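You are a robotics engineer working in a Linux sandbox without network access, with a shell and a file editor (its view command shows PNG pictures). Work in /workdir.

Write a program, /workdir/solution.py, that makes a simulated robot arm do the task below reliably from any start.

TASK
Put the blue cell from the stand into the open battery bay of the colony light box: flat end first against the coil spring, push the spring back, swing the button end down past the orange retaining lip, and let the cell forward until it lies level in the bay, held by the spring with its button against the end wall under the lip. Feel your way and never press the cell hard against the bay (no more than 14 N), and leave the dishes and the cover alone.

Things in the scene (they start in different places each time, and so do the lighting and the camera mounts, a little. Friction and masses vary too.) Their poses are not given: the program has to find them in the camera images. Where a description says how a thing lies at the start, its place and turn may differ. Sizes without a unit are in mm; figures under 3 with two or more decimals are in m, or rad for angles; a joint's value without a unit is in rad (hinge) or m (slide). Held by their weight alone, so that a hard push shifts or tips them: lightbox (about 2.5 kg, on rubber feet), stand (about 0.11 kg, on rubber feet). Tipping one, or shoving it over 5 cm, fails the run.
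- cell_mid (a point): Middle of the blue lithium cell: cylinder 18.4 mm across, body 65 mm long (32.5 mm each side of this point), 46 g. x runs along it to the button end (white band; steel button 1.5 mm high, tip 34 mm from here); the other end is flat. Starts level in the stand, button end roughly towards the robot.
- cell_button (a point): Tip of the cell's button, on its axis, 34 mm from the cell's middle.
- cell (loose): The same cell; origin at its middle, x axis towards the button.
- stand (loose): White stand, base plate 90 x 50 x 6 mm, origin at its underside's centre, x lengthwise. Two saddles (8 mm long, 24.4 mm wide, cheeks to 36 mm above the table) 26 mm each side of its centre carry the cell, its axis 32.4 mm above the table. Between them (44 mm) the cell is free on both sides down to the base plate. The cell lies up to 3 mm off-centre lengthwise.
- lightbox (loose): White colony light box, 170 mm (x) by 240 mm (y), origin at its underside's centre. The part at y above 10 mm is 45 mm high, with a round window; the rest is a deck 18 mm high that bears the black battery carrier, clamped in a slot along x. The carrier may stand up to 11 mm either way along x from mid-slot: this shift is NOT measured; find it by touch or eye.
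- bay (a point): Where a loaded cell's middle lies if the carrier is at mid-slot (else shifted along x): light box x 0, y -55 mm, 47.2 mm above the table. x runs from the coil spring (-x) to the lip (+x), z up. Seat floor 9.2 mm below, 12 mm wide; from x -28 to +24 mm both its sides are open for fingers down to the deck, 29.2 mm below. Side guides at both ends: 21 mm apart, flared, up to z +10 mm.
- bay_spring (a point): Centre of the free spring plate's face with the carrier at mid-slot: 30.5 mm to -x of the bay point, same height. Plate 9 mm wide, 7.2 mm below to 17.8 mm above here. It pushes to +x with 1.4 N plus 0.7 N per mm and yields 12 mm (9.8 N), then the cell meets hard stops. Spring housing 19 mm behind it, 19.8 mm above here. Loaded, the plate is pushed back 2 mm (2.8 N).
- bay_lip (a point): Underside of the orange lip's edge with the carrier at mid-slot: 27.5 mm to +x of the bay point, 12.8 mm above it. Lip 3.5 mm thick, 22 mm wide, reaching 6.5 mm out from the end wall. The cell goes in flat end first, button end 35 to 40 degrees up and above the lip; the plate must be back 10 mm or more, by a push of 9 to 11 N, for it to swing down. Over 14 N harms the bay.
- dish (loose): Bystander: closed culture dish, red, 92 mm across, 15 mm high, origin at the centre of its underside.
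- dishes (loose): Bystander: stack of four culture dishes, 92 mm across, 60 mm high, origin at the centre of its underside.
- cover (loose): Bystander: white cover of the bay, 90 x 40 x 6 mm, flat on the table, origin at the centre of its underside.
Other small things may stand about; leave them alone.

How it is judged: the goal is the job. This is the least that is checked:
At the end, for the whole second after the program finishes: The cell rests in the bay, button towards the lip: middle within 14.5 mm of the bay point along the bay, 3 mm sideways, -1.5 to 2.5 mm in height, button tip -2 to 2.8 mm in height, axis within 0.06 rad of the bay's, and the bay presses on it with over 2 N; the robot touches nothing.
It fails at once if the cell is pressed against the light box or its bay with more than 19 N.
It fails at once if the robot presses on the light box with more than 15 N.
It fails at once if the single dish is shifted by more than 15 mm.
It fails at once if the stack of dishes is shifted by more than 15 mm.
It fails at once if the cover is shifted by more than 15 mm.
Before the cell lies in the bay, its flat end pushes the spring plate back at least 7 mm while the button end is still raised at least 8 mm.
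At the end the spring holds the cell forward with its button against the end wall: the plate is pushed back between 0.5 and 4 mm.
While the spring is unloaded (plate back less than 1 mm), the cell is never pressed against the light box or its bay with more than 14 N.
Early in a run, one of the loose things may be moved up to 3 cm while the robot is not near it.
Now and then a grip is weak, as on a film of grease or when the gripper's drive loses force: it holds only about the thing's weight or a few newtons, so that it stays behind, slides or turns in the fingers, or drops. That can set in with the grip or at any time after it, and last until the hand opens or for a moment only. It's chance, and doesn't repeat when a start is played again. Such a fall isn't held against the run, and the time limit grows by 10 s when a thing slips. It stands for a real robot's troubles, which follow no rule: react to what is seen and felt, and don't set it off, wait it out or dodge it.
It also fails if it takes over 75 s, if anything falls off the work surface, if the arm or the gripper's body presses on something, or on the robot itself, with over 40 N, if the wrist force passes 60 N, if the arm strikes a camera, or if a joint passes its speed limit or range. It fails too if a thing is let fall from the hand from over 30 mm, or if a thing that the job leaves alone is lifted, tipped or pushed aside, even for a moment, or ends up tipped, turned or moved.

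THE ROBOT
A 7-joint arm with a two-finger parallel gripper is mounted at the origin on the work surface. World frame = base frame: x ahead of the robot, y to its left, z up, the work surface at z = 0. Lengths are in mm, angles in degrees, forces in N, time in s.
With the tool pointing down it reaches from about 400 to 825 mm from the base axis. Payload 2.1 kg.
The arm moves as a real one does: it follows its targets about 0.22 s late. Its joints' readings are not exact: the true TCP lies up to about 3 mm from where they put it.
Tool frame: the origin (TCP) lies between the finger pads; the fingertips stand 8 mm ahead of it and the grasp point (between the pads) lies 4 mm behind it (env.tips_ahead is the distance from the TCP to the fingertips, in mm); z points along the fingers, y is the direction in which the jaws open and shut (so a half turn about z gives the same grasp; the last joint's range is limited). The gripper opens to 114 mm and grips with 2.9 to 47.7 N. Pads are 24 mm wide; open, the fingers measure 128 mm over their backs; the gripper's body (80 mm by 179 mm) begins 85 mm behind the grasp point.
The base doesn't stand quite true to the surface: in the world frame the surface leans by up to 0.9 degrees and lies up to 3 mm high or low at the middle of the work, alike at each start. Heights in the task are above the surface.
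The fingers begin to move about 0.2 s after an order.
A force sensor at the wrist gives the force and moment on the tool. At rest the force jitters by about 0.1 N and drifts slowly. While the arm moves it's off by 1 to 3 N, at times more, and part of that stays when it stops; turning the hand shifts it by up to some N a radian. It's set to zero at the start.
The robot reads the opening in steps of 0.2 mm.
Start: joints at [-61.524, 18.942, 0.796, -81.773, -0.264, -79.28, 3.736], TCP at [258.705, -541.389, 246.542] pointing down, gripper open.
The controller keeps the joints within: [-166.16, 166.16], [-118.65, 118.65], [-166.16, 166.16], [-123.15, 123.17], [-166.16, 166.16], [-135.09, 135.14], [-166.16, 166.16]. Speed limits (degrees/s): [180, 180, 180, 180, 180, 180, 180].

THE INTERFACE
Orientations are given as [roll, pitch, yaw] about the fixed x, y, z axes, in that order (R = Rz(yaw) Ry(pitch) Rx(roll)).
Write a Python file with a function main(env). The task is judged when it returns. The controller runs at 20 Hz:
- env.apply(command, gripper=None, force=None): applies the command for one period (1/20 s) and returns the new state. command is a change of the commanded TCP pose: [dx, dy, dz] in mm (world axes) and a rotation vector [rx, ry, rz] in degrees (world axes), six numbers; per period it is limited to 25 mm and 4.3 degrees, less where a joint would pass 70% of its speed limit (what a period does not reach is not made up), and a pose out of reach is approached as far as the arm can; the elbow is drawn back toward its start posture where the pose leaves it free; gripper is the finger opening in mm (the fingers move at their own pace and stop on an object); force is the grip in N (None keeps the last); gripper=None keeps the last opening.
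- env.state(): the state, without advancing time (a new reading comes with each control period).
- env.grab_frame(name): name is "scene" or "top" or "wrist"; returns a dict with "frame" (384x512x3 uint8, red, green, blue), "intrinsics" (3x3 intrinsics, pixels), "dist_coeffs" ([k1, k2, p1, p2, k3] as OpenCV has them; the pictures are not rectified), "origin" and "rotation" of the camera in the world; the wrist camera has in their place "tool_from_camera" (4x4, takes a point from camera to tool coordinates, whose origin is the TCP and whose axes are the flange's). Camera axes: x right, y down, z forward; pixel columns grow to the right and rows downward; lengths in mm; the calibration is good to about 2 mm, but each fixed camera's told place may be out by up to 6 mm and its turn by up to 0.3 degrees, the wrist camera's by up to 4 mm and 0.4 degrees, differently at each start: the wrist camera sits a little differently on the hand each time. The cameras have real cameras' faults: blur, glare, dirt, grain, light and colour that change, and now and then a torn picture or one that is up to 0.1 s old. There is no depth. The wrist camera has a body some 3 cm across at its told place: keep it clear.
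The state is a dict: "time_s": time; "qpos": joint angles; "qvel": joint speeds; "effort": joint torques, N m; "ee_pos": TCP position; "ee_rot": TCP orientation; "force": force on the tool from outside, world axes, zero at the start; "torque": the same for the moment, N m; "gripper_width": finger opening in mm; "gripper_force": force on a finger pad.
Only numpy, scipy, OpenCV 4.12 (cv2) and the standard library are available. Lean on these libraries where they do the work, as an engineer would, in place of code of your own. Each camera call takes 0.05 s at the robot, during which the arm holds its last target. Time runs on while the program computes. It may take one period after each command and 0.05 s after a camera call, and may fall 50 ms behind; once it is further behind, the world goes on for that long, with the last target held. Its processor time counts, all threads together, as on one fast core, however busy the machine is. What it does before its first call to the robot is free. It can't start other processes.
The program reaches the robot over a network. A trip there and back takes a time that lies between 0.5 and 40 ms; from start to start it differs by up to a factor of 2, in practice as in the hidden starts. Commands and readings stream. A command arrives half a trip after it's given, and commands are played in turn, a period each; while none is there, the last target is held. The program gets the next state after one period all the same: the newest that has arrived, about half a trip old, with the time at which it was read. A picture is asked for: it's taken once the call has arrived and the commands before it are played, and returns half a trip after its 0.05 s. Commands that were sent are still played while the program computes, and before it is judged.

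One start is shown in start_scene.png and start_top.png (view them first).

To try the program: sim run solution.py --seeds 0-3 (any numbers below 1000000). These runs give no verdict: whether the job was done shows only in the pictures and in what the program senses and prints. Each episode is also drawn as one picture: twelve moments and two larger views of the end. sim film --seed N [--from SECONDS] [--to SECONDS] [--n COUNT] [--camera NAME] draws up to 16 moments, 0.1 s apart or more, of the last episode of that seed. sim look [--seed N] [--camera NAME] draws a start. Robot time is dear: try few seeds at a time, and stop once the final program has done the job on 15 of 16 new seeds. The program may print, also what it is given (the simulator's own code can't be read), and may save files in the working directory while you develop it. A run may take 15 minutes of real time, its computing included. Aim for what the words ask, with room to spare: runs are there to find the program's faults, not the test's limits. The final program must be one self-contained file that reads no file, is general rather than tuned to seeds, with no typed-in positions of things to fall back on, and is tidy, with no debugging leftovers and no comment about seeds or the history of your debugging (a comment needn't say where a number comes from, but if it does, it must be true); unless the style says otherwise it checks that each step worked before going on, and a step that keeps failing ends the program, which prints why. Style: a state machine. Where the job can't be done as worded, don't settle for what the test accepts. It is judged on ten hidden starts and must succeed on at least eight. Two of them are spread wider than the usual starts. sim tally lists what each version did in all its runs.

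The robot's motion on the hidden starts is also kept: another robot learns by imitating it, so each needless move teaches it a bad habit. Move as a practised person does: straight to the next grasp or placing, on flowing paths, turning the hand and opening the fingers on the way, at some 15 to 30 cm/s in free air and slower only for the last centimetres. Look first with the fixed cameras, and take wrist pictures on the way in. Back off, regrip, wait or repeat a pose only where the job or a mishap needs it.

View /workdir/start_scene.png

View /workdir/start_top.png

```bash
cd /workdir; ls -la; sim --help; sim run --help; sim look --help; sim film --help; nproc; python3 -V
```

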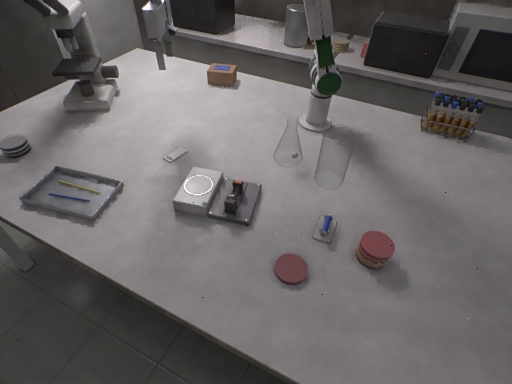

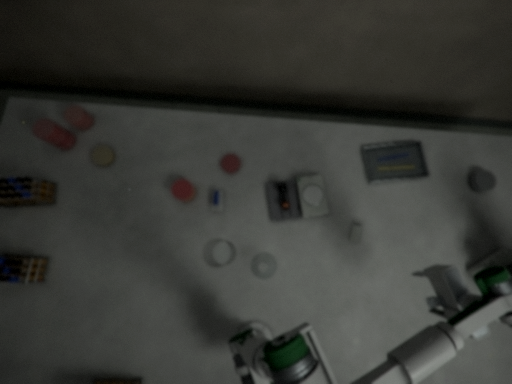

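```text
total 452
drwxr-xr-x  3 agent agent   4096 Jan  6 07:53 .
drwxr-xr-x 23 root  root    4096 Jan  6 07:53 ..
drwxr-xr-x  2 agent agent   4096 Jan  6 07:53 pics
-rw-r--r--  1 agent agent 218036 Jan  1  1970 start_scene.png
-rw-r--r--  1 agent agent 226061 Jan  1  1970 start_top.png
usage: sim [-h] {run,look,film,tally} ...

positional arguments:
  {run,look,film,tally}

options:
  -h, --help            show this help message and exit
usage: sim run [-h] [--seeds SEEDS] [--film] program

positional arguments:
  program

options:
  -h, --help     show this help message and exit
  --seeds SEEDS
  --film
usage: sim look [-h] [--seed SEED] [--camera CAMERA]

options:
  -h, --help       show this help message and exit
  --seed SEED
  --camera CAMERA
usage: sim film [-h] [--seed SEED] [--from START] [--to STOP] [--n N]
                [--camera CAMERA]

options:
  -h, --help       show this help message and exit
  --seed SEED
  --from START
  --to STOP
  --n N
  --camera CAMERA
4
Python 3.13.15
```

```bash
cd /workdir; mkdir -p dev; cat > dev/grab.py <<'E'
import numpy as np, cv2, pickle, time
def main(env):
    s=env.state(); print(s); print([a for a in dir(env) if not a.startswith('_')], env.tips_ahead)
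    d={}
    for n in ['scene','top','wrist']:
        f=env.grab_frame(n); d[n]=f
        print(n,{k:(np.round(v,4).tolist() if k!='frame' else 0) for k,v in f.items()})
    d['state']=s
    import glob
    k=len(glob.glob('/workdir/dev/start_*.pkl'))
    pickle.dump(d,open('/workdir/dev/start_%02d_%d.pkl'%(k,int(d['scene']['frame'].sum())%1000),'wb'))
E
sim run dev/grab.py --seeds 0-1; ls pics dev; sim look --seed 2; sim look --seed 2 --camera wrist
```

```text
seed 0: ran (1.47 s)
  peaks (forces smoothed over 0.04 s; joint_speed as a share of its limit): {'wrist_N': 0.24, 'joint_speed': 0.0}
  printed:
    {'time_s': 0.0, 'qpos': array([-61.44009619,  19.17798079,   1.00196189, -82.0166454 ,
            -0.26322867, -79.27668031,   3.83795006]), 'qvel': array([-0.24380949,  0.27699315, -0.1664099 , -0.25765805, -0.29831345,
           -0.1042366 ,  0.12801809]), 'effort': array([-1.23150379e-01, -1.90238929e+01, -9.69808036e-01,  1.00479482e+01,
           -5.58843750e-01, -2.85336533e-01,  1.69732350e-02]), 'ee_pos': array([ 260.61312077, -538.91396913,  242.08043015]), 'ee_rot': array([-179.96059987,    0.47210556,  -64.28013651]), 'force': array([0., 0., 0.]), 'torque': array([-0.00172107, -0.00111325, -0.00258876]), 'gripper_force': 0.0, 'gripper_width': 113.55999999999999}
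    ['Unreachable', 'apply', 'grab_frame', 'state', 'tips_ahead'] 8.0
    scene {'frame': 0, 'intrinsics': [[310.856, 0.0, 251.748], [0.0, 310.816, 195.22], [0.0, 0.0, 1.0]], 'dist_coeffs': [-0.0498, 0.0519, -0.0003, 0.0008, -0.0152], 'origin': [1130.1113, 267.1023, 737.2429], 'rotation': [-136.4923, -0.605, 116.5176]}
    top {'frame': 0, 'intrinsics': [[277.7813, 0.0, 269.644], [0.0, 277.7813, 194.4653], [0.0, 0.0, 1.0]], 'dist_coeffs': [0.0, 0.0, 0.0, 0.0, 0.0], 'origin': [313.0112, -33.4349, 1180.0669], 'rotation': [-167.3071, 0.4982, -91.4322]}
    wrist {'frame': 0, 'intrinsics': [[346.304, 0.0, 255.5], [0.0, 345.4293, 191.5], [0.0, 0.0, 1.0]], 'dist_coeffs': [-0.0581, 0.055, 0.0, 0.0, 0.0], 'tool_from_camera': [[-0.0, -0.9738, -0.2274, 67.9449], [1.0, -0.0, -0.0, 21.9578], [0.0, -0.2274, 0.9738, -170.1191], [0.0, 0.0, 0.0, 1.0]]}
seed 1: ran (1.47 s)
  peaks (forces smoothed over 0.04 s; joint_speed as a share of its limit): {'wrist_N': 0.24, 'joint_speed': 0.0}
  printed:
    {'time_s': 0.0, 'qpos': array([-61.43969266,  19.17835061,   1.00139913, -82.01704707,
            -0.26311468, -79.27561295,   3.83715245]), 'qvel': array([-0.23854375,  0.29036625, -0.09770809, -0.22650619, -0.2937933 ,
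           -0.13156991,  0.13833464]), 'effort': array([-1.22633819e-01, -1.90200492e+01, -9.67960228e-01,  1.00525237e+01,
           -5.55419830e-01, -2.83860282e-01,  1.69130530e-02]), 'ee_pos': array([ 260.61396752, -538.91660832,  242.07367146]), 'ee_rot': array([-179.96063979,    0.47180854,  -64.2794884 ]), 'force': array([0., 0., 0.]), 'torque': array([ 0.00255461, -0.00584484,  0.00172925]), 'gripper_force': 0.0, 'gripper_width': 113.55999999999999}
    ['Unreachable', 'apply', 'grab_frame', 'state', 'tips_ahead'] 8.0
    scene {'frame': 0, 'intrinsics': [[310.856, 0.0, 251.748], [0.0, 310.816, 195.22], [0.0, 0.0, 1.0]], 'dist_coeffs': [-0.0498, 0.0519, -0.0003, 0.0008, -0.0152], 'origin': [1133.1341, 245.9297, 698.7521], 'rotation': [-135.6245, -0.5816, 113.9404]}
    top {'frame': 0, 'intrinsics': [[277.7813, 0.0, 269.644], [0.0, 277.7813, 194.4653], [0.0, 0.0, 1.0]], 'dist_coeffs': [0.0, 0.0, 0.0, 0.0, 0.0], 'origin': [295.3796, -22.9943, 1201.0874], 'rotation': [-166.8733, 0.9303, -92.2602]}
    wrist {'frame': 0, 'intrinsics': [[346.304, 0.0, 255.5], [0.0, 345.4293, 191.5], [0.0, 0.0, 1.0]], 'dist_coeffs': [-0.0581, 0.055, 0.0, 0.0, 0.0], 'tool_from_camera': [[-0.0, -0.9738, -0.2274, 67.9452], [1.0, -0.0, -0.0, 21.9541], [0.0, -0.2274, 0.9738, -170.1231], [0.0, 0.0, 0.0, 1.0]]}
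2 run
dev:
grab.py
start_00_962.pkl
start_01_622.pkl

pics:
picture: /workdir/pics/look_1.png
picture: /workdir/pics/look_2.png
```

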